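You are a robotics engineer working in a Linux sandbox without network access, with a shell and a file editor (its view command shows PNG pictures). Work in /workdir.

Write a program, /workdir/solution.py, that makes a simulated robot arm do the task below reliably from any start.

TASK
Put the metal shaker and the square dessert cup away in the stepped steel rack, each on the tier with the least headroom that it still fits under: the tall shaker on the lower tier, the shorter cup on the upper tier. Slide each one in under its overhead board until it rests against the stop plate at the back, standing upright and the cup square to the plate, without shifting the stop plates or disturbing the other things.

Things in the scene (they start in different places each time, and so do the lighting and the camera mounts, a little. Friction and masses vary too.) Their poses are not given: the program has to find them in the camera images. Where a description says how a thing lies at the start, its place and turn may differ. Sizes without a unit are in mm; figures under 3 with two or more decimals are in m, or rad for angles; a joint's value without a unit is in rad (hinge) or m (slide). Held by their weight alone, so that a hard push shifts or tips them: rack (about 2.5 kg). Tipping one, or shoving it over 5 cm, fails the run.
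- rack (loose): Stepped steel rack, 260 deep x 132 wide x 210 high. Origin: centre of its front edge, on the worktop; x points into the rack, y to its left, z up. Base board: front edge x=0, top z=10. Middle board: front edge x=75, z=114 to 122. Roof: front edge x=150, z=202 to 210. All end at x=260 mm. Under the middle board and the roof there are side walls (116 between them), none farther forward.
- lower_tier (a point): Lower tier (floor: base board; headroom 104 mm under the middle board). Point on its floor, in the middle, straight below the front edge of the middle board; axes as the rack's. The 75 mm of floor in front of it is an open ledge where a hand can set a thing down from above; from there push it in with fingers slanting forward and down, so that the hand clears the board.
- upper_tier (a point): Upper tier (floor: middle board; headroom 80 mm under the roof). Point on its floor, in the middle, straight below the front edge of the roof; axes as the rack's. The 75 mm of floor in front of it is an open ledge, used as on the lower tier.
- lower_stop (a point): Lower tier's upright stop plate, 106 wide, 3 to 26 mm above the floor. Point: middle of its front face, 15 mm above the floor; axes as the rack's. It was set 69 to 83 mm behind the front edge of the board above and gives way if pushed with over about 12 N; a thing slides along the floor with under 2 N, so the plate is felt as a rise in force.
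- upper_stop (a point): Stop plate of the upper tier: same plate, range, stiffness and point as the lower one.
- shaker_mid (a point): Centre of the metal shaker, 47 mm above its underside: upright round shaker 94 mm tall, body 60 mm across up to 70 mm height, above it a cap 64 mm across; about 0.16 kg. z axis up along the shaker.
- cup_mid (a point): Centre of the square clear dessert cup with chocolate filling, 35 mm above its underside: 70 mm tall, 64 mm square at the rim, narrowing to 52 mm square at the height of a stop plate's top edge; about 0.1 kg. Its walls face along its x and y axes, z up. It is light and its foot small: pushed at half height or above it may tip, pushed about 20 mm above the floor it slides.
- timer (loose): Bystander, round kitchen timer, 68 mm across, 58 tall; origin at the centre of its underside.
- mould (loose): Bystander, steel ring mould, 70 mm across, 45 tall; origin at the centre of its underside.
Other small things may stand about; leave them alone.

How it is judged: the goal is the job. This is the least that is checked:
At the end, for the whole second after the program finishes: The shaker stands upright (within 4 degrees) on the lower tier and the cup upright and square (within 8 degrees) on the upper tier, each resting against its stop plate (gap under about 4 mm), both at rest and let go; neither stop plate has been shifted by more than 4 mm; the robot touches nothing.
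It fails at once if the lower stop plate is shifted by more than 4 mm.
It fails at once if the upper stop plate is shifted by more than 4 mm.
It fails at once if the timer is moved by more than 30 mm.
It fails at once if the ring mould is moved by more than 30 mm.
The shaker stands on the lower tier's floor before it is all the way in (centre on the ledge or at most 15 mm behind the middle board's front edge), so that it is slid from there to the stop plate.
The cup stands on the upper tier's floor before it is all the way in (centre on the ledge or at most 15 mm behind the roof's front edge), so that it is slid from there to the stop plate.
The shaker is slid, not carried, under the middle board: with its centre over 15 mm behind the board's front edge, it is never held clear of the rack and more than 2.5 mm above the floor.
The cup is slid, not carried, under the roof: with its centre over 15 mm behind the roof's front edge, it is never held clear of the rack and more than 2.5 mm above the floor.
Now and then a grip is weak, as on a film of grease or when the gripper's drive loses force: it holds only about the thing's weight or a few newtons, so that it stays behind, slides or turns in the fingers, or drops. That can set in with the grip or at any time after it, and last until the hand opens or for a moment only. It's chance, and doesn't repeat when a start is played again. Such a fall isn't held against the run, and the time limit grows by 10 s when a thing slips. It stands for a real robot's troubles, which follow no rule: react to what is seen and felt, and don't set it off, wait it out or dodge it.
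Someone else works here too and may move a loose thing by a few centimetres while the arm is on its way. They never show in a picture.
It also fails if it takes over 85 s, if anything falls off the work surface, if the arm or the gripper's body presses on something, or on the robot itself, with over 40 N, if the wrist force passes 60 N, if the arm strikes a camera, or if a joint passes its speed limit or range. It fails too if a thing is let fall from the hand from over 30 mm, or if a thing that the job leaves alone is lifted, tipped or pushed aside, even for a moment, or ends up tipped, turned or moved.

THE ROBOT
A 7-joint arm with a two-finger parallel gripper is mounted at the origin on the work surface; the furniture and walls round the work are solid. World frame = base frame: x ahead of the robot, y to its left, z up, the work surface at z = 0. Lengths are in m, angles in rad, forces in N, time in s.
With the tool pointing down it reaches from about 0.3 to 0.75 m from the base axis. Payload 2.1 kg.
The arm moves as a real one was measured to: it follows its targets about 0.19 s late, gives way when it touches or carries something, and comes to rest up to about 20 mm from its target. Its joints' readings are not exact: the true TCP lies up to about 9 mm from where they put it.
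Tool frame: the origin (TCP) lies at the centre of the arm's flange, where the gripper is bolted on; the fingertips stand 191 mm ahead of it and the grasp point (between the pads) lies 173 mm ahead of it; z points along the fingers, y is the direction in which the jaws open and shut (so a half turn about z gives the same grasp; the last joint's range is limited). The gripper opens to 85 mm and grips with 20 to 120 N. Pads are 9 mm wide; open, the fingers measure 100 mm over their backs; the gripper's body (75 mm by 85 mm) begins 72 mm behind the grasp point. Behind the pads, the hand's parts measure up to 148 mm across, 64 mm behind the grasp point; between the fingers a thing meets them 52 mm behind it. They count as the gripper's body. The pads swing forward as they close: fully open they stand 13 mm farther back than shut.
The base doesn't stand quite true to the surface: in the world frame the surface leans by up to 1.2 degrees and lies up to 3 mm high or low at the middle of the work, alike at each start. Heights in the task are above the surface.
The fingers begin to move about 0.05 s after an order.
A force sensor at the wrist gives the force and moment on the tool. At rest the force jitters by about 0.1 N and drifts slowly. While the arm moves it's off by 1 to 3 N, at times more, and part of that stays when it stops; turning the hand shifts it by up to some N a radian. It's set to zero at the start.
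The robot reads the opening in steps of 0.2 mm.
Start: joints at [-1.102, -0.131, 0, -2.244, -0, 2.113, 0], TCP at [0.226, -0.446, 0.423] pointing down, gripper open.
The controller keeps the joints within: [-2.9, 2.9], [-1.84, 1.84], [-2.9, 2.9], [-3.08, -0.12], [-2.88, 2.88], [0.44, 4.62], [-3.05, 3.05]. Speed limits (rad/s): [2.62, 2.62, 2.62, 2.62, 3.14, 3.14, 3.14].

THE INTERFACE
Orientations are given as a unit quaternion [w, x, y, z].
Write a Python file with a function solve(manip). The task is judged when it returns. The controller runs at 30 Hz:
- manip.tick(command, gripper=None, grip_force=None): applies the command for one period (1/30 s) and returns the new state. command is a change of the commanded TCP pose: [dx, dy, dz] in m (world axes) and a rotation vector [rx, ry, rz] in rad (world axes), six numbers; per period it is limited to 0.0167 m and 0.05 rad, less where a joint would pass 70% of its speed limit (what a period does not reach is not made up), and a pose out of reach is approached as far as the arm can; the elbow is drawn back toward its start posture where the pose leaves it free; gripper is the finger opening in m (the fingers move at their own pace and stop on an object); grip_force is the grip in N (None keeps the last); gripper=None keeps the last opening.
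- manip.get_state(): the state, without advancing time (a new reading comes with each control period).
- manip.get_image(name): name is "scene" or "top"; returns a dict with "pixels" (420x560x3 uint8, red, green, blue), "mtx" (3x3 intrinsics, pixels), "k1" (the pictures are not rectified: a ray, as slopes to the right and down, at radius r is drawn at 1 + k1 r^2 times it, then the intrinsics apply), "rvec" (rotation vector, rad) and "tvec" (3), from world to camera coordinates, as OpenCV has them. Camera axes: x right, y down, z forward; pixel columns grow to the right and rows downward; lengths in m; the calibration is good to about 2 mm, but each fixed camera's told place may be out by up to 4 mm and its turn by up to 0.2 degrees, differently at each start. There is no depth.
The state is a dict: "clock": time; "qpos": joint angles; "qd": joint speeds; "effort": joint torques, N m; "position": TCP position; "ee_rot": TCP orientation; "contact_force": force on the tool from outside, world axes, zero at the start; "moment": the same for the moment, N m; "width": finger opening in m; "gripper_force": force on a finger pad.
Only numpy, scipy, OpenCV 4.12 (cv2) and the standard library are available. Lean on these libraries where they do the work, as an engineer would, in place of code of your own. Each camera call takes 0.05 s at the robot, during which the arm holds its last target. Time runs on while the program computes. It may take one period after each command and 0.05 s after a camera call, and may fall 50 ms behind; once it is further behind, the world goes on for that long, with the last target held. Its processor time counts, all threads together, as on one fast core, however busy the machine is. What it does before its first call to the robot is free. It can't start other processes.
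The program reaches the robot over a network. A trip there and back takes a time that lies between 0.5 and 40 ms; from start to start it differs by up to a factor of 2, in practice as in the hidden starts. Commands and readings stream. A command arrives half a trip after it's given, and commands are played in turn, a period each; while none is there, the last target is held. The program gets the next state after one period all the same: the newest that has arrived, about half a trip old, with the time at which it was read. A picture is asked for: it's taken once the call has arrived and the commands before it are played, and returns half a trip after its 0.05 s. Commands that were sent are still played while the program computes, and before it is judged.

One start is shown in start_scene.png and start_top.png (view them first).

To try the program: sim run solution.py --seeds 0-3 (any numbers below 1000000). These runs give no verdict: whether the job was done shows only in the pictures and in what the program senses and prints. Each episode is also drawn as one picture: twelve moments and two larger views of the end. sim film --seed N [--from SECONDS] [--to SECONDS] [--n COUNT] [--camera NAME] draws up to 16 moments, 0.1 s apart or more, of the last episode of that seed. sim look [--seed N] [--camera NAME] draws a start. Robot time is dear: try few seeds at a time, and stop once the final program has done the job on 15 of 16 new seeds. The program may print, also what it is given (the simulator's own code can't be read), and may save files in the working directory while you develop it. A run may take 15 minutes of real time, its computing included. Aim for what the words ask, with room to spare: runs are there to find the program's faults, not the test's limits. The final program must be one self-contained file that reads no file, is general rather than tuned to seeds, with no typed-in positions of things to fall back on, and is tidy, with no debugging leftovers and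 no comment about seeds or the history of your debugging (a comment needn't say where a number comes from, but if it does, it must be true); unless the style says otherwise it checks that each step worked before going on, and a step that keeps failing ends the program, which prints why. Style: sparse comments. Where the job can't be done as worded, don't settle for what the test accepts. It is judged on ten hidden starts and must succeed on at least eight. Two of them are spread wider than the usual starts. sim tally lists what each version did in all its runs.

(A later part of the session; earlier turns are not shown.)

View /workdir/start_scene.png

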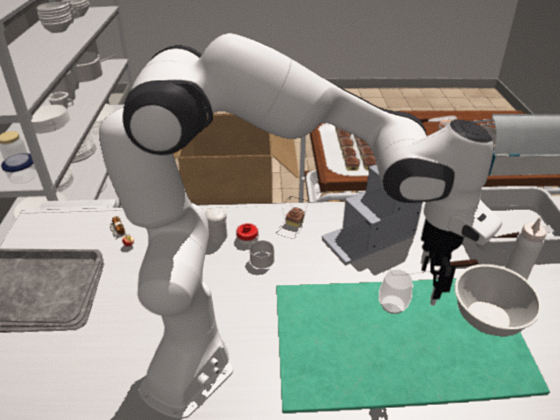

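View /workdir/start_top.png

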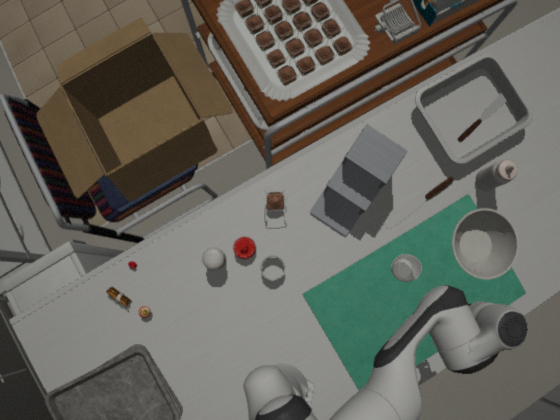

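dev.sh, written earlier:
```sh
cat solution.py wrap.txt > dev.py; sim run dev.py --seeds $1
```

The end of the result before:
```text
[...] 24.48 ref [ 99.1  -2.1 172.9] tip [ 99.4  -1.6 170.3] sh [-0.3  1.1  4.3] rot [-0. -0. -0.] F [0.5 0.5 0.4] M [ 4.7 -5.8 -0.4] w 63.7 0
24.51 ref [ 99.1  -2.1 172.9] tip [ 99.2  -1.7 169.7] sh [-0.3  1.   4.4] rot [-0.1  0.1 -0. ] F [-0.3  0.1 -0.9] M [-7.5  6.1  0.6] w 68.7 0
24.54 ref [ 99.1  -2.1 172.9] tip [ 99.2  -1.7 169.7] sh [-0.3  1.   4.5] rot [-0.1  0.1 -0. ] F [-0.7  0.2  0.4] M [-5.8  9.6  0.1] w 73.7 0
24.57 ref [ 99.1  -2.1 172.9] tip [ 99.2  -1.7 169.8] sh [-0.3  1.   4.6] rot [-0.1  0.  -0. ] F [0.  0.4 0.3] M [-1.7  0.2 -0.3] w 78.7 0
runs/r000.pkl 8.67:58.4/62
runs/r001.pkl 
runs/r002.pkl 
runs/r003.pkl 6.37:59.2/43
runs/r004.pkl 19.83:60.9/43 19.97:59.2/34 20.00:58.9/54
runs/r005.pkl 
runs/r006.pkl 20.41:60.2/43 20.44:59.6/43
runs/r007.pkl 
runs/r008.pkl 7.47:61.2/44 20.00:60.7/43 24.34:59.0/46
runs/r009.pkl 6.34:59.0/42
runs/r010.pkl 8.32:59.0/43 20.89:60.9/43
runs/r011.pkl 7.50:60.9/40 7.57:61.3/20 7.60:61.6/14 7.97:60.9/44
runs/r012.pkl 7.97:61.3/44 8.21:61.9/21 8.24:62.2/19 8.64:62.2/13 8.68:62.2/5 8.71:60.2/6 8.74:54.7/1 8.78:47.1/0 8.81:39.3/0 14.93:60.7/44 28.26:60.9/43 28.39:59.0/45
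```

```bash
cd /workdir; sim film --seed 2 --from 24.2 --to 24.7 --n 6 --camera scene; sim film --seed 10 --from 8.1 --to 9.1 --n 6 --camera scene;  python3 -c "
import cv2,numpy as np,glob
for f in sorted(glob.glob('pics/part*')): print(f,cv2.imread(f).shape)"
```

```text
picture: /workdir/pics/part_2_2.png
picture: /workdir/pics/part_3_10.png
pics/part_0_2.png (900, 1200, 3)
pics/part_1_2.png (675, 1200, 3)
pics/part_2_2.png (600, 1200, 3)
pics/part_3_10.png (600, 1200, 3)
```

```bash
cd /workdir && cat -n solution.py | sed -n 1,400p
```

```bash
cd /workdir && cat -n solution.py | sed -n '401,$p'; cat wrap.txt dev.sh tr.py sh.py; ls runs; sim tally
```

```text
     1	"""Put the shaker and the dessert cup away in the stepped rack.
     2	
     3	Both are set on their ledges with the hand upright, then slid in with the hand slanted.
     4	Positions are in the worktop frame. A hand pose is [x, y, z, yaw, tilt, lean, spin] of the
     5	point between the shut fingertips.
     6	"""
     7	from collections import deque, namedtuple
     8	
     9	import cv2
    10	import numpy as np
    11	from scipy.ndimage import map_coordinates
    12	from scipy.optimize import minimize
    13	from scipy.spatial.transform import Rotation as Rot
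    14	
    15	DT = 1 / 30
    16	TIP = 0.191
    17	OPEN = 0.085
    18	GRIP_FORCE = 40
    19	LINKS = ((0, .333, 0), (0, 0, -1), (0, .316, 1), (.0825, 0, 1), (-.0825, .384, -1), (0, 0, 1), (.088, 0, 1))
    20	JOINT_SPEED = 0.5 * np.array([2.62] * 4 + [3.14] * 3)
    21	
    22	# The arm's servo, fitted to its readings. RESPONSE weighs the past targets, oldest first, into the present pose.
    23	FRICTION = np.array([1.05, 1.09, .68, .92, .81, .72, .53])
    24	JOINT_STIFFNESS = np.diag([40, 30, 50, 25, 35, 25, 10])
    25	HAND_STIFFNESS = np.diag([400] * 3 + [15] * 3)
    26	RESPONSE = np.array([3, 5, 7, 10, 13, 16, 18, 16, 10, 2, 0, 0, 0]) / 100
    27	TRIM_LIMIT = np.repeat([.025, .15], 3)
    28	
    29	# How the worktop lies in the base frame, measured by touch.
    30	TABLE_R = Rot.from_rotvec([0.018, -0.011, 0]).as_matrix()
    31	TABLE_P = np.array([0, 0, -0.0025])
    32	REACH = (0.2, 0.76, -0.29, 0.56)
    33	HOVER = 0.125
    34	DOWN = np.array([0, 0, -1.])
    35	
    36	# grip_z: hand height over the thing's underside; floor, edge: its tier; spot: where it is set down;
    37	# half: its half width at the stop plate; gap: finger opening for the push.
    38	Thing = namedtuple('Thing', 'name radius height grip_z floor edge spot half gap')
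    39	SHAKER = Thing('shaker', .032, .094, .025, .010, .075, .030, .030, .030)
    40	CUP = Thing('cup', .045, .070, .017, .122, .150, .104, .026, .018)
    41	TIERS = ((0, .010), (.075, .122), (.150, .210))
    42	STOP_RANGE = (.069, .083)
    43	PUSH_Z = .019
    44	STANDOFF = .0225  # from the slanted hand's pose to the centre of the thing it pushes
    45	
    46	
    47	class Abort(Exception):
    48	    """The job can't go on."""
    49	
    50	
    51	class Retry(Exception):
    52	    """A step went wrong and may be tried again."""
    53	
    54	
    55	def heading(a):
    56	    return np.stack([np.cos(a), np.sin(a)], -1)
    57	
    58	
    59	def turn(xy, a):
    60	    c, s = np.cos(a), np.sin(a)
    61	    return np.asarray(xy) @ np.array([[c, s], [-s, c]])
    62	
    63	
    64	def wrap(a, period):
    65	    return (a + period / 2) % period - period / 2
    66	
    67	
    68	def around(xy, r):
    69	    return xy[0] - r, xy[0] + r, xy[1] - r, xy[1] + r
    70	
    71	
    72	def pose(xy, z, yaw, tilt=0, lean=0, spin=0):
    73	    return np.array([xy[0], xy[1], z, yaw, tilt, lean, spin], float)
    74	
    75	
    76	def raised(p, z):
    77	    return np.r_[p[:2], z, p[3:]]
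    78	
    79	
    80	def attitude(p):
    81	    return (Rot.from_euler('ZXY', p[..., [3, 5, 4]] * [1, 1, -1])
    82	            * Rot.from_euler('XZ', np.stack([np.full_like(p[..., 6], np.pi), p[..., 6]], -1)))
    83	
    84	
    85	# Kinematics
    86	
    87	def frames(q):
    88	    """Frames of the seven links and the flange."""
    89	    T = np.eye(4)
    90	    T[:3, :3], T[:3, 3] = TABLE_R.T, -TABLE_P @ TABLE_R
    91	    out = []
    92	    for (a, d, twist), c, s in zip(LINKS, np.cos(q), np.sin(q)):
    93	        ca, sa = 1 - abs(twist), twist
    94	        T = T @ np.array([[c, -s, 0, a], [s * ca, c * ca, -sa, -sa * d], [s * sa, c * sa, ca, ca * d], [0, 0, 0, 1]])
    95	        out.append(T)
    96	    flange = T.copy()
    97	    flange[:3, 3] += .107 * T[:3, 2]
    98	    return np.array(out + [flange])
    99	
   100	
   101	def jacobian(F, point):
   102	    axes = F[:7, :3, 2]
   103	    return np.hstack([np.cross(axes, point - F[:7, :3, 3]), axes]).T
   104	
   105	
   106	def joint_step(q, tip, R, drift=0):
   107	    """The least joint motion to a nearby hand pose, with joint 3 drawn by `drift` where that leaves it free."""
   108	    F = frames(q)
   109	    now = F[7, :3, 3] + TIP * F[7, :3, 2]
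   110	    J, free = jacobian(F, now), np.eye(7)[2] * drift
   111	    error = np.r_[tip - now, cv2.Rodrigues(R @ F[7, :3, :3].T)[0].ravel()]
   112	    return free + J.T @ np.linalg.solve(J @ J.T + 1e-4 * np.eye(6), error - J @ free)
   113	
   114	
   115	def joints_along(q, poses):
   116	    out = []
   117	    for p, R in zip(poses, attitude(poses).as_matrix()):
   118	        q = q + joint_step(q, p[:3], R)
   119	        out.append(q)
   120	    return np.array(out)
   121	
   122	
   123	# Rounded rods that cover the arm: link, both ends in its frame, radius.
   124	RODS = ((0, (0, 0, -.33), (0, 0, 0), .11), (1, (0, 0, -.07), (0, 0, .07), .075),
   125	        (2, (0, 0, -.31), (0, 0, -.05), .075), (3, (0, 0, -.07), (0, 0, .07), .07),
   126	        (4, (0, 0, -.33), (0, 0, -.2), .07), (4, (0, .04, -.2), (0, .08, 0), .055),
   127	        (4, (0, .08, 0), (0, -.01, 0), .06), (5, (0, 0, 0), (.088, 0, 0), .058),
   128	        (7, (0, 0, -.16), (0, 0, .07), .05), (7, (0, 0, -.03), (.045, .045, -.03), .04),
   129	        (7, (0, -.05, .11), (0, .05, .11), .028), (7, (0, -.04, .17), (0, .04, .17), .015))
   130	BALL_LINK = np.repeat([r[0] for r in RODS], 7)
   131	BALL_AT = np.vstack([np.linspace(r[1], r[2], 7) for r in RODS])
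   132	BALL_RADIUS = np.repeat([r[3] for r in RODS], 7)
   133	
   134	
   135	def arm_balls(q):
   136	    F = frames(q)[BALL_LINK]
   137	    return np.einsum('nij,nj->ni', F[:, :3, :3], BALL_AT) + F[:, :3, 3]
   138	
   139	
   140	def hand_points(p, width):
   141	    """Points on the outside of the hand at pose p."""
   142	    w, back = width / 2, .013 * (width / OPEN) ** 2.5
   143	    slices = ((back, .0045, w + .008), (back + .02, .0045, w + .008), (back + .04, .02, w + .015),
   144	              (back + .052, .014, w + .03), (.082, .014, .074), (.09, .038, .043), (.14, .038, .043), (.19, .045, .045))
   145	    points = [(i * x, j * y, -s) for s, x, y in slices for i in (-1, 0, 1) for j in (-1, -.5, 0, .5, 1)]
   146	    points += [(.08, .035, -.195), (.035, .08, -.195)]
   147	    return attitude(p).apply(points) + p[:3]
   148	
   149	
   150	class Arm:
   151	    """Follows hand poses, making up for the soft joints' friction and sag."""
   152	
   153	    def __init__(self, manip):
   154	        self.manip = manip
   155	        self.forces = deque(maxlen=4)
   156	        self.read(manip.get_state())
   157	        self.sent = self.tip - self.R.apply([0, 0, TIP]), self.R
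   158	        x = self.R.apply([1, 0, 0])
   159	        self.trim = np.zeros(6)
   160	        self.opening = OPEN
   161	        self.restart(pose(self.tip, self.tip[2], np.arctan2(x[1], x[0])))
   162	
   163	    def read(self, state):
   164	        self.q, self.width, self.clock = state['qpos'], state['width'], state['clock']
   165	        self.R = Rot.from_matrix(TABLE_R.T) * Rot.from_quat(state['ee_rot'], scalar_first=True)
   166	        self.tip = (state['position'] - TABLE_P) @ TABLE_R + self.R.apply([0, 0, TIP])
   167	        self.force = state['contact_force'] @ TABLE_R
   168	        self.forces.append(self.force)
   169	
   170	    def restart(self, p):
   171	        self.target = self.due = p
   172	        self.past = deque([p] * len(RESPONSE), maxlen=len(RESPONSE))
   173	        self.q_goal = self.q + joint_step(self.q, p[:3], attitude(p).as_matrix())
   174	
   175	    def tick(self, p, loose=None):
   176	        """One period towards p. Errors along the direction `loose` are let be."""
   177	        past, R = np.array(self.past), attitude(p)
   178	        self.due = RESPONSE @ past
   179	        error = np.r_[self.due[:3] - self.tip, (attitude(self.due) * self.R.inv()).as_rotvec()]
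   180	        if loose is not None:
   181	            error[:3] -= loose * (loose @ error[:3])
   182	        motion = (past[-3] - past[3]) / (7 * DT)
   183	        error[:3] -= motion[:3] * (motion[:3] @ error[:3]) / (motion[:3] @ motion[:3] + .03 ** 2)
   184	        calm = 1 / (1 + np.sum((motion * [1, 1, 1, .2, .2, .2, .2]) ** 2) / .1 ** 2)
   185	        self.trim = np.clip(self.trim + calm * DT * error * np.repeat([1, .5], 3), -TRIM_LIMIT, TRIM_LIMIT)
   186	
   187	        step = joint_step(self.q_goal, p[:3], R.as_matrix(), .05 * (self.q[2] - self.q_goal[2]) - .026 * self.q[2])
   188	        self.q_goal = self.q_goal + step
   189	        F = frames(self.q_goal)
   190	        J, J_flange = jacobian(F, p[:3]), jacobian(F, F[7, :3, 3])
   191	        wanted = step / DT + 4 * J.T @ np.linalg.solve(J @ J.T + 1e-3 * np.eye(6), error)
   192	        stiffness = JOINT_STIFFNESS + J_flange.T @ HAND_STIFFNESS @ J_flange
   193	        lead = self.trim + J @ np.linalg.solve(stiffness, .95 * FRICTION * np.tanh(wanted / .02))
   194	        lead[:3] += .3 * error[:3] + .006 * (p - past[-2] - past[-1] + past[-3])[:3] / (2 * DT ** 2)
   195	        self.past.append(p)
   196	        self.target = p
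   197	
   198	        R = Rot.from_rotvec(lead[3:]) * R
   199	        shift = p[:3] + lead[:3] - R.apply([0, 0, TIP]) - self.sent[0]
   200	        spin = (R * self.sent[1].inv()).as_rotvec()
   201	        excess = max(1, np.linalg.norm(shift) / .0165, np.linalg.norm(spin) / .049)
   202	        shift, spin = shift / excess, spin / excess
   203	        self.sent = self.sent[0] + shift, Rot.from_rotvec(spin) * self.sent[1]
   204	        self.read(self.manip.tick(np.r_[TABLE_R @ shift, TABLE_R @ spin], self.opening, GRIP_FORCE))
   205	
   206	    def wait(self, seconds):
   207	        for _ in range(round(seconds / DT)):
   208	            self.tick(self.target)
   209	
   210	    def settle(self, tolerance=.002, patience=1.2):
   211	        good = 0
   212	        for _ in range(round(patience / DT)):
   213	            self.tick(self.target)
   214	            good = good + 1 if np.linalg.norm(self.tip - self.target[:3]) < tolerance else 0
   215	            if good >= 4:
   216	                break
   217	
   218	    def steady_force(self):
   219	        return np.mean(self.forces, 0)
   220	
   221	    def timed(self, waypoints, speed, blend):
   222	        """One pose per period through the waypoints, slowed where a joint would be too fast."""
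   223	        path = [self.target]
   224	        for w in waypoints:
   225	            n = int(np.max(np.abs(w - path[-1]) / ([.025] * 3 + [.1] * 4))) + 1
   226	            path += list(np.linspace(path[-1], w, n + 1)[1:])
   227	        path = np.array(path)
   228	        R = attitude(path)
   229	        spans = np.max([np.linalg.norm(np.diff(path[:, :3], axis=0), axis=1) / speed,
   230	                        np.linalg.norm(np.diff(path[:, :3] - R.apply([0, 0, TIP]), axis=0), axis=1) / .42,
   231	                        (R[1:] * R[:-1].inv()).magnitude() / 1.3,
   232	                        np.max(np.abs(np.diff(joints_along(self.q, path), axis=0)) / JOINT_SPEED, axis=1)], axis=0)
   233	        times = np.r_[0, np.cumsum(spans + 1e-6)]
   234	        n = max(1, round(blend / DT))
   235	        at = np.arange(2 - n, times[-1] / DT + n) * DT
   236	        return np.stack([np.convolve(np.interp(at, times, c), np.ones(n) / n, 'valid') for c in path.T], 1)
   237	
   238	    def halt(self):
   239	        self.restart(np.r_[self.tip, self.due[3:]])
   240	
   241	    def go(self, *waypoints, speed=.35, blend=.4, check=None):
   242	        """A move on which nothing should be touched."""
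   243	        recent = deque([self.steady_force()], maxlen=12)
   244	        for p in self.timed(waypoints, speed, blend):
   245	            self.tick(p)
   246	            recent.append(self.steady_force())
   247	            if np.linalg.norm(recent[-1] - recent[0]) > 13:
   248	                self.halt()
   249	                raise Retry('the hand ran into something')
   250	            if check:
   251	                check()
   252	
   253	    def feel(self, *waypoints, along, zero, limit, speed, blend=.2, check=None):
   254	        """Move until the force against `along` passes the limit, or half of it with the hand stalled."""
   255	        progress = deque(maxlen=6)
   256	        path = self.timed(waypoints, speed, blend)
   257	        for i, p in enumerate([*path, *[path[-1]] * (4 if speed < .025 else 0)]):
   258	            self.tick(p, along)
   259	            progress.append(self.tip @ along)
   260	            stalled = i > 9 and progress[-1] - progress[0] < .0006
   261	            if (zero - self.force) @ along > limit or np.linalg.norm(zero - self.force) > 2 * limit or \
   262	                    (stalled and (zero - self.steady_force()) @ along > limit / 2):
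   263	                self.halt()
   264	                return True
   265	            if check:
   266	                check()
   267	        return False
   268	
   269	
   270	# Vision
   271	
   272	def circle(r, z, sign, n=40):
   273	    d = heading(np.arange(n) * 2 * np.pi / n)
   274	    return np.c_[r * d, np.full(n, z), sign * d]
   275	
   276	
   277	def rack_outline():
   278	    across = np.linspace(-.058, .058, 12)
   279	    rows = [(.260, y, .210, 1, 0) for y in across]
   280	    for (x0, z), x1 in zip(TIERS, (.075, .150, .260)):
   281	        rows += [(x0, y, z, 1, 0) for y in across]
   282	        rows += [(x, y, z, 0, 1) for x in np.arange(x0 + .008, x1 - .012, .01) for y in (-.066, .066)]
   283	    return np.array(rows)
   284	
   285	
   286	# Outlines: rows of x, y, z and the edge's normal. On round things the normal points to the brighter side.
   287	RACK_OUTLINE = rack_outline()
   288	SHAKER_OUTLINE = np.vstack([circle(.026, .085, -1), circle(.029, .085, -1), circle(.0335, .085, 1)])
   289	MOULD_OUTLINE = np.vstack([circle(.031, .025, -1), circle(.0375, .025, 1)])
   290	FILLING_Z = .028
   291	WRIST_CAP = np.array([.0855, .075, -.001]), np.array([.0308, .0335])
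   292	
   293	
   294	def edge_strength(slope, signed, knee):
   295	    return (np.maximum(slope, 0) if signed else np.abs(slope)) / (np.abs(slope) + np.float32(knee))
   296	
   297	
   298	class View:
   299	    """A picture from the top camera, with the arm masked out."""
   300	
   301	    def __init__(self, image, q):
   302	        R = Rot.from_rotvec(image['rvec']).as_matrix()
   303	        self.R, self.t = R @ TABLE_R, R @ TABLE_P + image['tvec']
   304	        self.eye = -self.t @ self.R
   305	        self.K, self.k1, self.q = image['mtx'], image['k1'], q
   306	        rgb = image['pixels'].astype(np.float32)
   307	        self.log = np.log(cv2.GaussianBlur(rgb.mean(2), (0, 0), .6) + 15)
   308	        self.free = np.ones_like(self.log)
   309	        balls = arm_balls(q)
   310	        for uv, r in zip(self.project(balls), BALL_RADIUS * self.K[0, 0] / (balls @ self.R[2] + self.t[2])):
   311	            cv2.circle(self.free, np.round(uv).astype(int).tolist(), int(r), 0, -1)
   312	        colours = self.plan(REACH, 0, .01, rgb)[0].reshape(-1, 3)
   313	        low, high = np.percentile(colours.sum(1), [70, 92])
   314	        self.rgb = rgb / np.median(colours[(colours.sum(1) >= low) & (colours.sum(1) <= high)], 0)
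   315	        r, g, b = cv2.split(self.rgb)
   316	        top, bottom = np.maximum(np.maximum(r, g), b), np.minimum(np.minimum(r, g), b)
   317	        self.grey = ((top - bottom < .05 + .2 * top) & (top > .15)).astype(np.float32)
   318	        self.plain = self.free * (cv2.blur(self.grey, (11, 11)) > .7)
   319	
   320	    def project(self, p):
   321	        c = p @ self.R.T + self.t
   322	        u = c[..., :2] / c[..., 2:]
   323	        return u * (1 + self.k1 * (u * u).sum(-1, keepdims=True)) * self.K[0, 0] + self.K[:2, 2]
   324	
   325	    def sample(self, image, p):
   326	        uv = self.project(p)
   327	        return map_coordinates(image, [uv[..., 1], uv[..., 0]], order=1, mode='nearest')
   328	
   329	    def plan(self, box, z, step, *images):
   330	        """The images laid out on a grid at height z; rows run along x."""
   331	        x, y = np.meshgrid(np.arange(box[0], box[1], step), np.arange(box[2], box[3], step), indexing='ij')
   332	        uv = self.project(np.stack([x, y, np.full_like(x, z)], -1)).astype(np.float32)
   333	        return [cv2.remap(i, uv, None, cv2.INTER_LINEAR, borderMode=cv2.BORDER_REPLICATE) for i in images]
   334	
   335	    def slide(self, xy, z_from, z_to):
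   336	        """Where the sight line through a point passes another height."""
   337	        return self.eye[:2] + (xy - self.eye[:2]) * (self.eye[2] - z_to) / (self.eye[2] - z_from)
   338	
   339	    def sight_margin(self, q, point):
   340	        """How far the arm at q stays from the sight line to a point, at that point's distance."""
   341	        ray, balls = point - self.eye, arm_balls(q) - self.eye
   342	        share = balls @ ray / (ray @ ray)
   343	        return np.min((np.linalg.norm(balls - share[:, None] * ray, axis=1) - BALL_RADIUS) / share)
   344	
   345	    def scan(self, outline, box, yaws, signed=False, avoid=(), step=.003):
   346	        """The best place (x, y, yaw) for an outline, on a grid."""
   347	        pad = int(np.hypot(outline[:, 0], outline[:, 1]).max() / step) + 2
   348	        slopes = {}
   349	        for z in set(outline[:, 2]):
   350	            log, free = self.plan(np.add(box, pad * step * np.array([-1, 1, -1, 1])), z, step, self.log, self.plain)
   351	            slopes[z] = [g * (free > .99) for g in np.gradient(log)]
   352	        h, w = np.array(log.shape) - 2 * pad
   353	        allowed = np.ones((h, w), np.float32)
   354	        for xy, r in avoid:
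   355	            cv2.circle(allowed, (int((xy[1] - box[2]) / step), int((xy[0] - box[0]) / step)), int(r / step), 0, -1)
   356	        best, place = -1, None
   357	        for yaw in yaws:
   358	            total, maps = np.zeros((h, w), np.float32), {}
   359	            cells = np.round(turn(outline[:, :2], yaw) / step).astype(int) + pad
   360	            for (i, j), z, (nx, ny) in zip(cells, outline[:, 2], turn(outline[:, 3:], yaw).tolist()):
   361	                if (z, nx, ny) not in maps:
   362	                    maps[z, nx, ny] = edge_strength(nx * slopes[z][0] + ny * slopes[z][1], signed, .03)
   363	                total += maps[z, nx, ny][i:i + h, j:j + w]
   364	            i, j = np.unravel_index(np.argmax(total * allowed), total.shape)
   365	            if total[i, j] > best:
   366	                best, place = total[i, j], np.array([box[0] + i * step, box[2] + j * step, yaw])
   367	        return place
   368	
   369	    def refine(self, outline, place, signed=False):
   370	        """Returns the polished place, the edge score and the share of the outline that is in view."""
   371	        def points(p):
   372	            return np.c_[turn(outline[:, :2], p[2]) + p[:2], outline[:, 2]]
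   373	
   374	        def cost(d):
   375	            p = place + d * unit
   376	            n = np.c_[turn(outline[:, 3:], p[2]) * .0015, np.zeros(len(outline))]
   377	            bright, dark = self.sample(self.log, points(p) + np.stack([n, -n]))
   378	            return -edge_strength(bright - dark, signed, .04)[seen].mean()
   379	
   380	        seen = self.sample(self.free, points(place)) > .99
   381	        if seen.sum() < 10:
   382	            return place, 0, 0
   383	        unit = np.array([.002, .002, 0 if signed else .015])
   384	        fit = minimize(cost, np.zeros(3), method='Nelder-Mead',
   385	                       options={'initial_simplex': np.vstack([np.zeros(3), np.eye(3)]), 'xatol': .08, 'fatol': 1})
   386	        return place + fit.x * unit, -fit.fun, seen.mean()
   387	
   388	    def shaker(self, box, base=0):
   389	        """Place and score of the best dome: dimming towards its rim all round, speckled, slightly warm."""
   390	        step, pad = .002, 22
   391	        log, rgb, grey, free = self.plan(np.add(box, pad * step * np.array([-1, 1, -1, 1])), base + .085, step,
   392	                                         self.log, self.rgb, self.grey, self.free)
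   393	        h, w = (int(n) - 2 * pad for n in log.shape)
   394	
   395	        dimming, outlined = 0, 0
   396	        for x, y in heading(np.arange(24) * np.pi / 12) / step:
   397	            inner, rim, outer = (cv2.getRectSubPix(log, (w, h), (pad + (w - 1) / 2 + r * y, pad + (h - 1) / 2 + r * x))
   398	                                 for r in (.023, .029, .036))
   399	            dimming += np.log(np.clip(inner - rim, 0, .08) + .01) / 24
   400	            outlined += np.clip((outer - rim) / .06, 0, 1) / 24
```

```text
   401	        score = (np.exp(dimming) - .01) / .08 * (.7 + .6 * outlined)
   402	        score *= ((cv2.blur(grey, (41, 41)) > .75) & (cv2.blur(free, (31, 31)) > .9))[pad:-pad, pad:-pad]
   403	        r = np.hypot(*np.mgrid[-16:17, -16:17]) * step
   404	        found = []
   405	        for _ in range(4):
   406	            i, j = np.unravel_index(score.argmax(), score.shape)
   407	            patch = rgb[pad + i - 16:pad + i + 17, pad + j - 16:pad + j + 17]
   408	            warmth = np.median((patch[..., 0] - patch[..., 2])[(r > .018) & (r < .028)])
   409	            speckle = np.std(patch.mean(2)[r < .013])
   410	            clutter = np.median(np.abs(cv2.Laplacian(np.log(patch.mean(2) + .1), -1, ksize=3))[r < .024])
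   411	            likeness = (np.interp(warmth, [.005, .02], [.55, 1]) * np.interp(speckle, [.004, .009], [.6, 1])
   412	                        * np.interp(clutter, [.09, .16], [1, .3]))
   413	            found.append((score[i, j] * likeness, box[0] + i * step, box[2] + j * step))
   414	            cv2.circle(score, (int(j), int(i)), 20, 0, -1)
   415	        best, x, y = max(found)
   416	        return self.refine(SHAKER_OUTLINE + [0, 0, base, 0, 0], np.array([x, y, 0]), True)[0], best
   417	
   418	    def patches(self):
   419	        """Red and brown things that stand by themselves: (kind, place at the filling's height)."""
   420	        step = .002
   421	        rgb, = self.plan(REACH, FILLING_Z, step, self.rgb)
   422	        red = rgb[..., 0] - rgb[..., 1]
   423	        _, labels, stats, _ = cv2.connectedComponentsWithStats((red > .13 * (rgb[..., 0] + .1)).astype(np.uint8))
   424	        found = []
   425	        for k in np.flatnonzero((stats[:, 4] > 40) & (stats[:, 4] < 1800)):
   426	            core = labels == k
   427	            mask = cv2.dilate(core.astype(np.uint8), np.ones((3, 3))) > 0
   428	            weight = np.clip(red[mask] / np.percentile(red[core], 40) * 2.5 - .75, 0, 1)
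   429	            z = np.argwhere(mask) @ [step, step * 1j] + complex(REACH[0], REACH[2])
   430	            centre = np.average(z, weights=weight)
   431	            m2, m4 = (np.sum(weight * (z - centre) ** n) / np.sum(weight * abs(z - centre) ** n) for n in (2, 4))
   432	            size = np.sqrt(weight.sum()) * step
   433	            place = np.array([centre.real, centre.imag, np.angle(-m4) / 4])
   434	            if self.sample(self.grey, circle(.045, FILLING_Z, 1)[:, :3] + [*place[:2], 0]).mean() < .65 or abs(m2) > .7:
   435	                continue
   436	            brown = np.median(rgb[core][:, 1] / rgb[core][:, 0]) > .56
   437	            if brown and .041 < size < .057 and abs(m2) < .12 and abs(m4) > .15:
   438	                found.append(('cup', place))
   439	            else:
   440	                found.append(('timer' if not brown and size > .045 else 'other', place))
   441	        return found
   442	
   443	    def arm_offset(self):
   444	        """How far the dark cap on the upright wrist is seen from where the joint readings put it."""
   445	        F = frames(self.q)[5]
   446	        d = heading(np.arange(40) * np.pi / 20)
   447	        centre, axes = F[:3, :3] @ WRIST_CAP[0] + F[:3, 3], F[:3, [0, 2]].T
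   448	        rim, normal = centre + (d * WRIST_CAP[1]) @ axes, .0015 * d @ axes
   449	
   450	        def cost(xy):
   451	            bright, dark = self.sample(self.log, rim + [*xy, 0] + np.stack([normal, -normal]))
   452	            return -edge_strength(bright - dark, True, .2).mean()
   453	
   454	        start = min((np.array([x, y]) * .002 for x in range(-6, 7) for y in range(-6, 7)), key=cost)
   455	        fit = minimize(cost, start, method='Nelder-Mead',
   456	                       options={'initial_simplex': start + [[0, 0], [.001, 0], [0, .001]], 'xatol': 1e-4, 'fatol': 1})
   457	        return fit.x, -fit.fun
   458	
   459	    def hand_offset(self):
   460	        """How far along the jaws the black knuckles of the slanted hand are seen from their place, or None."""
   461	        F = frames(self.q)[7]
   462	        y, z = np.meshgrid(np.arange(-.085, .086, .002), np.arange(.095, .135, .002))
   463	        light = self.sample(self.rgb.max(2), F[:3, 3] + y[..., None] * F[:3, 1] + z[..., None] * F[:3, 2])
   464	        dark = np.clip((np.percentile(light, 15) + .2 - light) / .12, 0, 1)
   465	        if .25 < dark.mean() < .7:
   466	            return np.average(y, weights=dark) * F[:2, 1]
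   467	
   468	
   469	# The job
   470	
   471	class Job:
   472	    def __init__(self, manip):
   473	        self.manip = manip
   474	        self.arm = Arm(manip)
   475	        self.rack = None
   476	        self.place = {}
   477	        self.base = {SHAKER: 0, CUP: 0}
   478	        self.bystanders = {}
   479	        self.offset = np.zeros(2)
   480	
   481	    def say(self, text):
   482	        print(f'{self.arm.clock:5.1f} s: {text}')
   483	
   484	    def from_rack(self, x, y=0):
   485	        return self.rack[:2] + turn([x, y], self.rack[2])
   486	
   487	    def to_rack(self, xy):
   488	        return turn(xy - self.rack[:2], -self.rack[2])
   489	
   490	    def snap(self):
   491	        self.view = View(self.manip.get_image('top'), self.arm.q)
   492	        return self.view
   493	
   494	    def survey(self):
   495	        view = self.snap()
   496	        coarse = view.scan(RACK_OUTLINE, (.3, .7, -.35, .15), np.arange(-1.4, .3, .035))
   497	        self.rack, score, _ = view.refine(RACK_OUTLINE, coarse)
   498	        if score < .35:
   499	            raise Retry('the rack is not to be seen')
   500	        self.track_patches()
   501	        if not self.track_shaker() or CUP not in self.place:
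   502	            raise Retry('the shaker or the cup is not to be seen')
   503	        taken = self.rack_cover() + [(p, .07) for p in self.place.values()] + [(b[0], .07) for b in self.bystanders.values()]
   504	        mould, score, _ = view.refine(MOULD_OUTLINE, view.scan(MOULD_OUTLINE, REACH, [0], True, taken), True)
   505	        if score > .4:
   506	            self.bystanders['mould'] = mould[:2], .035, .045
   507	        self.say(f'rack {self.rack.round(3)}, shaker {self.place[SHAKER][:2].round(3)}, cup {self.place[CUP].round(3)}')
   508	
   509	    def rack_cover(self):
   510	        return [(self.from_rack(x), .08) for x in (.05, .1, .15, .21)]
   511	
   512	    def track_rack(self):
   513	        view = self.view
   514	        old, old_score, _ = view.refine(RACK_OUTLINE, self.rack)
   515	        coarse = view.scan(RACK_OUTLINE, around(self.rack, .06), self.rack[2] + np.arange(-8, 9) * .03)
   516	        new, score, seen = view.refine(RACK_OUTLINE, coarse)
   517	        if score < 1.15 * old_score:
   518	            new, score = old, old_score
   519	        if seen > .25 and score > .45 and np.linalg.norm((new - self.rack) * [1, 1, .15]) > .006:
   520	            self.say(f'the rack is now at {new.round(3)}')
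   521	            for thing in (t for t in self.place if self.base[t]):
   522	                self.place[thing][:2] = new[:2] + turn(self.to_rack(self.place[thing][:2]), new[2])
   523	            self.rack = new
   524	
   525	    def support(self, xy, z, height):
   526	        """The level that carries a thing whose point `height` above its foot is seen at xy, z."""
   527	        for x0, top in TIERS[::-1]:
   528	            x, y = self.to_rack(self.view.slide(xy, z, height + top))
   529	            if x0 < x < .26 and abs(y) < .066:
   530	                return top
   531	        return 0
   532	
   533	    def track_patches(self):
   534	        found = False
   535	        for i, (kind, place) in enumerate(self.view.patches()):
   536	            if kind == 'cup':
   537	                self.base[CUP] = self.support(place[:2], FILLING_Z, FILLING_Z)
   538	                self.place[CUP] = np.r_[self.view.slide(place[:2], FILLING_Z, FILLING_Z + self.base[CUP]), place[2]]
   539	                found = True
   540	            elif kind == 'timer':
   541	                self.bystanders['timer'] = place[:2], .034, .058
   542	            elif self.view.sample(self.view.free, circle(.05, FILLING_Z, 1)[:, :3] + [*place[:2], 0]).min() > .99:
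   543	                self.bystanders[tuple(place[:2].round(1))] = place[:2], .025, .04
   544	        return found
   545	
   546	    def track_shaker(self, widely=True):
   547	        """Look for the shaker near its last place, then anywhere."""
   548	        searches = [(around(self.place[SHAKER], .06), self.base[SHAKER], .5)] if SHAKER in self.place else []
   549	        for box, base, needed in searches + [(REACH, 0, .62)] * widely:
   550	            place, score = self.view.shaker(box, base)
   551	            if score > needed:
   552	                self.base[SHAKER] = self.support(place[:2], base + .085, .085)
   553	                self.place[SHAKER] = np.r_[self.view.slide(place[:2], base + .085, self.base[SHAKER] + .085), 0]
   554	                return True
   555	        return False
   556	
   557	    def clearance(self, p, width, ignore=None):
   558	        """Least distance from the hand at pose p to the rack and the things."""
   559	        points = hand_points(p, width)
   560	        x, y = self.to_rack(points[:, :2]).T
   561	        solids = [(np.maximum(np.maximum(x0 - x, x - .26), abs(y) - .066), top) for x0, top in TIERS]
   562	        rounds = list(self.bystanders.values())
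   563	        rounds += [(at[:2], t.radius, self.base[t] + t.height) for t, at in self.place.items() if t != ignore]
   564	        solids += [(np.linalg.norm(points[:, :2] - xy, axis=1) - r, top) for xy, r, top in rounds]
   565	        return min(np.maximum(beside, points[:, 2] - top).min() for beside, top in solids)
   566	
   567	    def travel(self, goal):
   568	        """Take the empty, upright hand to a pose, no higher than is needed."""
   569	        start = self.arm.target
   570	        low = max(start[2], goal[2], HOVER)
   571	        for z in (low, max(low, .17), max(low, .25)):
   572	            if all(self.clearance(raised(p, z), OPEN) > .03 for p in np.linspace(start, goal, 10)):
   573	                break
   574	        self.arm.go(raised(start, z), raised(goal, z), goal)
   575	
   576	    def grasp_pose(self, thing):
   577	        place, yaw = self.place[thing], self.rack[2]
   578	        if thing is CUP:
   579	            yaws = yaw + wrap(place[2] - yaw, np.pi / 2) + np.pi / 2 * np.arange(-1, 3)
   580	        else:
   581	            yaws = yaw + np.radians(np.arange(-90, 181, 15))
   582	        options = [pose(place, self.base[thing] + thing.grip_z, a) for a in yaws
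   583	                   if abs(np.arctan2(place[1], place[0]) - a) < 2.6]
   584	        return max(options, key=lambda p: min(self.clearance(p, OPEN, thing), .028) - .004 * abs(p[3] - yaw))
   585	
   586	    def viewpoint(self, thing, tried):
   587	        """The hand pose nearest to the thing that doesn't hide it."""
   588	        above = raised(self.grasp_pose(thing), HOVER + self.base[thing])
   589	        q = joints_along(self.arm.q, np.linspace(self.arm.target, above, 12))[-1]
   590	        q = q * [1, 1, 0, 1, 1, 1, 1] + [q[2], 0, 0, 0, 0, 0, 0]
   591	        point = np.r_[above[:2], self.base[thing] + .06]
   592	        for r in (.09, .115, .14, .17, .21, .25):
   593	            options = []
   594	            for d in heading(np.arange(16) * np.pi / 8):
   595	                p = above + np.r_[r * d, np.zeros(5)]
   596	                if not .32 < np.hypot(p[0], p[1]) < .68 or any(np.linalg.norm(p[:2] - t) < .12 for t in tried):
   597	                    continue
   598	                if self.clearance(p, OPEN) < .03:
   599	                    p = raised(p, .25)
   600	                if self.view.sight_margin(joints_along(q, np.array([p, p]))[-1], point) > .05:
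   601	                    options.append(p)
   602	            if options:
   603	                return min(options, key=lambda p: np.linalg.norm(p[:2] - self.arm.tip[:2]) + 2 * p[2])
   604	        raise Abort(f'there is no place from which to look at the {thing.name}')
   605	
   606	    def look_at(self, thing):
   607	        """Find everything afresh just before reaching for a thing, since it may have been moved."""
   608	        tried = []
   609	        for _ in range(3):
   610	            self.travel(self.viewpoint(thing, tried))
   611	            tried.append(self.arm.target[:2])
   612	            self.arm.wait(.3)
   613	            self.snap()
   614	            self.track_rack()
   615	            seen = {CUP: self.track_patches(), SHAKER: self.track_shaker(widely=thing is SHAKER)}
   616	            if seen[thing]:
   617	                self.say(f'{thing.name} seen at {self.place[thing].round(4)} from {np.linalg.norm(tried[-1] - self.place[thing][:2]):.2f} {self.arm.target[2]:.2f} {list(seen.values())}')
   618	                return
   619	        raise Abort(f'the {thing.name} is not to be seen standing')
   620	
   621	    def measure_offset(self):
   622	        offset, score = self.snap().arm_offset()
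   623	        if score > .3 and np.linalg.norm(offset) < .016:
   624	            self.offset = offset
   625	        self.say(f'offset {offset.round(4)} {score:.2f}')
   626	
   627	    def aimed(self, p):
   628	        """The pose to command so that the hand arrives at a pose seen by the camera."""
   629	        return p - np.r_[self.offset, np.zeros(5)]
   630	
   631	    def pick(self, thing):
   632	        arm = self.arm
   633	        grasp = self.grasp_pose(thing)
   634	        above = raised(grasp, self.base[thing] + thing.height + .012)
   635	        self.travel(self.aimed(above))
   636	        arm.wait(.35)
   637	        self.measure_offset()
   638	        arm.go(self.aimed(above), blend=.1)
   639	        arm.settle(.003, .8)
   640	        if arm.feel(self.aimed(grasp), along=DOWN, zero=arm.steady_force(), limit=4, speed=.06) \
   641	                and arm.tip[2] > grasp[2] + .008:
   642	            raise Retry(f'the fingers met something over the {thing.name}')
   643	        arm.settle(.002, .8)
   644	        for arm.opening in np.arange(OPEN, .05, -.003):
   645	            arm.wait(DT)
   646	        arm.opening = 0
   647	        arm.wait(.3)
   648	        self.say(f'grip {arm.width:.4f} err {(arm.tip - arm.target[:3]).round(4)} clear {self.clearance(grasp, OPEN, thing):.3f}')
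   649	        if not .054 < arm.width < .068:
   650	            raise Retry(f'the fingers closed to {arm.width * 1000:.0f} mm, which is not the {thing.name}')
   651	
   652	    def carry(self, thing):
   653	        arm = self.arm
   654	
   655	        def held():
   656	            if arm.width < .045:
   657	                self.place[thing] = np.r_[arm.tip[:2], self.place[thing][2]]
   658	                raise Retry(f'the {thing.name} slipped from the fingers')
   659	
   660	        start, yaw = arm.target, self.rack[2]
   661	        low = max(.095, self.base[thing] + .03) + thing.grip_z
   662	        high = max(low, thing.floor + .035 + thing.grip_z)
   663	        x, y = self.to_rack(start[:2])
   664	        lane = thing.spot - .012
   665	        route = [raised(start, low if abs(y) > .16 or x < -.08 else high)]
   666	        if x > lane and abs(y) > .066:
   667	            route.append(pose(self.from_rack(lane, y), high, start[3]))
   668	        elif thing is CUP:
   669	            end = np.array([lane, 0])
   670	            gate = end + (np.array([x, y]) - end) * min(1, .16 / np.hypot(x - lane, y))
   671	            route.append(pose(self.from_rack(*gate), high, (start[3] + yaw) / 2))
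   672	        route += [self.aimed(pose(self.from_rack(x), high, yaw)) for x in (lane, thing.spot)]
   673	        arm.go(route[0], speed=.2, blend=.3, check=held)
   674	        arm.go(*route[1:], speed=.22, check=held)
   675	        arm.wait(.35)
   676	        self.measure_offset()
   677	        self.track_rack()
   678	
   679	        rest = self.aimed(pose(self.from_rack(thing.spot), thing.floor + thing.grip_z, self.rack[2]))
   680	        arm.go(raised(rest, high), blend=.15, speed=.1, check=held)
   681	        arm.settle(.003, .6)
   682	        guard = dict(along=DOWN, zero=arm.steady_force(), limit=5, check=held)
   683	        landed = arm.feel(raised(rest, rest[2] + .012), speed=.06, **guard) or \
   684	            arm.feel(raised(rest, rest[2] - .02), speed=.02, blend=DT, **guard)
   685	        self.say(f'landed {landed} dz {arm.tip[2] - rest[2]:.4f} err {(arm.tip - rest[:3]).round(4)} w {arm.width:.4f}')
   686	        self.place[thing] = np.r_[arm.tip[:2] + self.offset, self.rack[2]]
   687	        self.base[thing] = thing.floor
   688	        self.let_go()
   689	        arm.go(raised(arm.target, thing.floor + thing.height + .02), speed=.15, blend=.3)
   690	
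   691	    def let_go(self):
   692	        self.arm.halt()
   693	        self.arm.opening = OPEN
   694	        self.arm.wait(.2 + (OPEN - self.arm.width) / .15)
   695	
   696	    def fetch(self, thing):
   697	        self.look_at(thing)
   698	        self.pick(thing)
   699	        self.carry(thing)
   700	
   701	    def back_off(self):
   702	        self.let_go()
   703	        self.arm.go(raised(self.arm.target, max(self.arm.tip[2] + .04, HOVER)), speed=.12)
   704	
   705	    def slant(self, thing):
   706	        """Yaw, tilt, lean and spin for a push. The hand swings aside to keep the wrist off its limits."""
   707	        aside = np.clip(.6 + self.rack[2] - np.arctan2(self.rack[1], self.rack[0]), .05, .3)
   708	        if thing is CUP:
   709	            return self.rack[2], np.radians(58), -.8 * aside, -np.pi
   710	        return self.rack[2] - .8 * aside, np.radians(51), 0, -np.pi
   711	
   712	    def tip_hand(self):
   713	        """Swing the hand from upright to slanted, round the side of the wrist's straight position."""
   714	        start = self.arm.target
   715	        self.arm.go(raised(start, max(start[2], .225)), speed=.2, blend=.2)
   716	        self.arm.opening = CUP.gap
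   717	        u = np.linspace(0, 1, 9)[1:, None]
   718	        route = self.arm.target * (1 - u) + pose(self.from_rack(.02), .19, *self.slant(CUP)) * u
   719	        route[:, 5] -= .4 * np.sin(np.pi * u[:, 0])
   720	        route[:, 2] += .02 * np.sin(np.pi * u[:, 0])
   721	        self.arm.go(*route)
   722	
   723	    def sight_push(self):
   724	        """See the things on their ledges and the slanted hand in the same picture."""
   725	        self.arm.wait(.3)
   726	        self.snap()
   727	        self.track_rack()
   728	        self.track_patches()
   729	        seen, left = self.view.hand_offset(), heading(self.rack[2] + np.pi / 2)
   730	        self.say(f'on ledges {[self.to_rack(p[:2]).round(4) for p in self.place.values()]} cup yaw {wrap(self.place[CUP][2] - self.rack[2], np.pi / 2):.3f} offset {left @ self.offset:.4f} seen {None if seen is None else round(left @ seen, 4)}')
   731	        if seen is not None and abs(left @ (seen - self.offset)) < .014:
   732	            self.offset = self.offset + left * (left @ (seen - self.offset))
   733	
   734	    def push(self, thing):
   735	        arm = self.arm
   736	        angles = self.slant(thing)
   737	        facing = heading(angles[0] - self.rack[2])
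   738	        x, y = self.to_rack(self.place[thing][:2])
   739	
   740	        def behind(depth, slack, height):
   741	            """The hand `slack` short of touching the thing when that stands at `depth`."""
   742	            return self.aimed(pose(self.from_rack(*([depth, y] - (STANDOFF + slack) * facing)), thing.floor + height, *angles))
   743	
   744	        first, last = (thing.edge + s - thing.half for s in STOP_RANGE)
   745	        arm.opening = thing.gap
   746	        if thing is SHAKER:
   747	            height = next((h for h in (.033, .038) if self.clearance(behind(x, .016, h), thing.gap, thing) > .008), .042)
   748	            arm.go(behind(x, .032, .13), behind(x, .028, .065), behind(x, .016, height), speed=.2, blend=.3)
   749	        else:
   750	            height = PUSH_Z
   751	            arm.go(behind(x, .034, .04), behind(x, .02, height), speed=.15, blend=.3)
   752	        arm.settle(.002, 1)
   753	        zero = arm.steady_force()
   754	        guard = dict(along=np.r_[heading(self.rack[2]), 0], zero=zero, limit=6)
   755	        stopped = arm.feel(behind(x + .015, 0, height), behind(first - .008, 0, PUSH_Z), speed=.045, **guard) or \
   756	            arm.feel(behind(last + .025, 0, PUSH_Z), speed=.012, blend=DT, **guard)
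   757	        depth = self.to_rack(arm.tip[:2] + self.offset)[0] + STANDOFF * facing[0]
   758	        self.say(f'{thing.name} stopped {stopped} plate at {depth + thing.half - thing.edge:.4f} f {(arm.force - zero).round(1)} h {height}')
   759	        arm.go(behind(thing.edge - .01, 0, .03), behind(thing.edge - .045, .015, .06), speed=.15, blend=.3)
   760	        if not stopped or depth < first - .012:
   761	            raise Retry(f'the {thing.name} did not come to its stop plate')
   762	
   763	    def attempt(self, step, *arguments, recover=None):
   764	        for _ in range(4):
   765	            try:
   766	                return step(*arguments)
   767	            except Retry as trouble:
   768	                reason = str(trouble)
   769	                self.say(reason)
   770	                if recover:
   771	                    recover()
   772	        raise Abort(reason)
   773	
   774	    def run(self):
   775	        self.attempt(self.survey)
   776	        for thing in (SHAKER, CUP):
   777	            self.attempt(self.fetch, thing, recover=self.back_off)
   778	        self.tip_hand()
   779	        self.sight_push()
   780	        for thing in (CUP, SHAKER):
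   781	            self.attempt(self.push, thing)
   782	        self.arm.go(raised(self.arm.target, .14))
   783	        self.arm.wait(.3)
   784	        self.say('both things are in the rack')
   785	
   786	
   787	def solve(manip):
   788	    job = Job(manip)
   789	    try:
   790	        job.run()
   791	    except (Abort, Retry) as reason:
   792	        job.say(f'giving up: {reason}')


_solve = solve
def solve(manip):
    import pickle, os, traceback
    log, ims, cur = [], [], {}
    _init = Job.__init__
    def init(self, m):
        _init(self, m); cur['job'] = self
    Job.__init__ = init
    def dump():
        k = len(os.listdir('/workdir/runs'))
        while os.path.exists('/workdir/runs/r%03d.pkl' % k): k += 1
        pickle.dump((log, ims), open('/workdir/runs/r%03d.pkl' % k, 'wb')); print('log', k)
    class P:
        def get_state(s): return manip.get_state()
        def tick(s, c, g=None, f=None):
            st = manip.tick(c, g, f); a = cur['job'].arm
            log.append(dict(st, ref=a.target, due=RESPONSE @ np.array(a.past), shift=a.trim[:3], sent=(a.sent[0], a.sent[1].as_quat()), g=g))
            if st['clock'] > cur.get('limit', 83): cur['limit'] = 1e9; dump()
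            return st
        def get_image(s, n):
            im = manip.get_image(n); ims.append((n, im, manip.get_state())); return im
    try:
        _solve(P())
        if 'extra' in globals(): extra(cur['job'])
    except Exception:
        traceback.print_exc(); print(traceback.format_exc())
    finally:
        Job.__init__ = _init
        P().get_image('top'); P().get_image('scene')
        dump()
cat solution.py wrap.txt > dev.py; sim run dev.py --seeds $1
import pickle,sys,numpy as np,solution as S
from scipy.spatial.transform import Rotation as Rot
np.set_printoptions(precision=1,suppress=True,linewidth=220)
log,ims=pickle.load(open('runs/r%03d.pkl'%int(sys.argv[1]),'rb'));t0,t1,n=float(sys.argv[2]),float(sys.argv[3]),int(sys.argv[4])
v=S.View(ims[0][1],ims[0][2]['qpos']);rack=v.refine(S.RACK_OUTLINE,v.scan(S.RACK_OUTLINE,(.3,.7,-.35,.15),np.arange(-1.4,.3,.035)))[0]
Rr=Rot.from_euler('z',-rack[2]);o=np.r_[rack[:2],0]
for s in [s for s in log if t0<=s['clock']<=t1][::n]:
    R=Rot.from_matrix(S.TABLE_R.T)*Rot.from_quat(s['ee_rot'],scalar_first=True);tip=(s['position']-S.TABLE_P)@S.TABLE_R+R.apply([0,0,.191])
    print('%.2f'%s['clock'],'ref',Rr.apply(s['ref'][:3]-o)*1e3,'tip',Rr.apply(tip-o)*1e3,'sh',Rr.apply(s['shift'])*1e3,'rot',np.degrees(Rr.apply((R*S.attitude(s['due']).inv()).as_rotvec())),'F',Rr.apply(s['contact_force']),'M',Rr.apply(s['moment'])*100,'w %.1f %.0f'%(s['width']*1e3,s['gripper_force']),*([np.round(s['qpos'],1)] if len(sys.argv)>5 else []))
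import pickle,cv2,sys,numpy as np
log,ims=pickle.load(open('runs/r%03d.pkl'%int(sys.argv[1]),'rb'));t=[]
for n,im,st in ims:
    a=im['pixels'][90:370,110:430] if n=='top' else im['pixels'][70:350,140:460]
    a=cv2.convertScaleAbs(cv2.resize(a,None,fx=1.5,fy=1.5,interpolation=cv2.INTER_CUBIC),alpha=1.3 if n=='top' else 1);cv2.putText(a,'%.1f'%st['clock'],(0,20),0,.7,(255,255,0),2);t.append(a)
if len(sys.argv)>2: t=[t[int(i)] for i in sys.argv[2:]]
t+=[a*0]*(-len(t)%4)
cv2.imwrite('pics/a.png',np.vstack([np.hstack(t[i:i+4]) for i in range(0,len(t),4)])[:,:,::-1])
r000.pkl
r001.pkl
r002.pkl
r003.pkl
r004.pkl
r005.pkl
r006.pkl
r007.pkl
r008.pkl
r009.pkl
r010.pkl
r011.pkl
r012.pkl
version 1, grab.py: 2 runs, on seeds 0-1; peak wrist force 0 N, highest fall 0 mm, largest shift of a thing to be left alone 0 mm
version 2, grab.py: 14 runs, on seeds 2-15; peak wrist force 0 N, highest fall 0 mm, largest shift of a thing to be left alone 0 mm
version 3, exp1.py: 1 runs, on seeds 12; peak wrist force 13 N, highest fall 0 mm, largest shift of a thing to be left alone 0 mm
version 4, dev.py: 1 runs, on seeds 0; peak wrist force 8 N, highest fall 0 mm, largest shift of a thing to be left alone 0 mm
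version 5, dev.py: 1 runs, on seeds 1; peak wrist force 6 N, highest fall 0 mm, largest shift of a thing to be left alone 0 mm
version 6, dev.py: 4 runs, on seeds 2-5; peak wrist force 9 N, highest fall 0 mm, largest shift of a thing to be left alone 0 mm
version 7, dev.py: 8 runs, on seeds 2,6-12; peak wrist force 8 N, highest fall 123 mm, largest shift of a thing to be left alone 6 mm
The program as it stands hasn't run.
```

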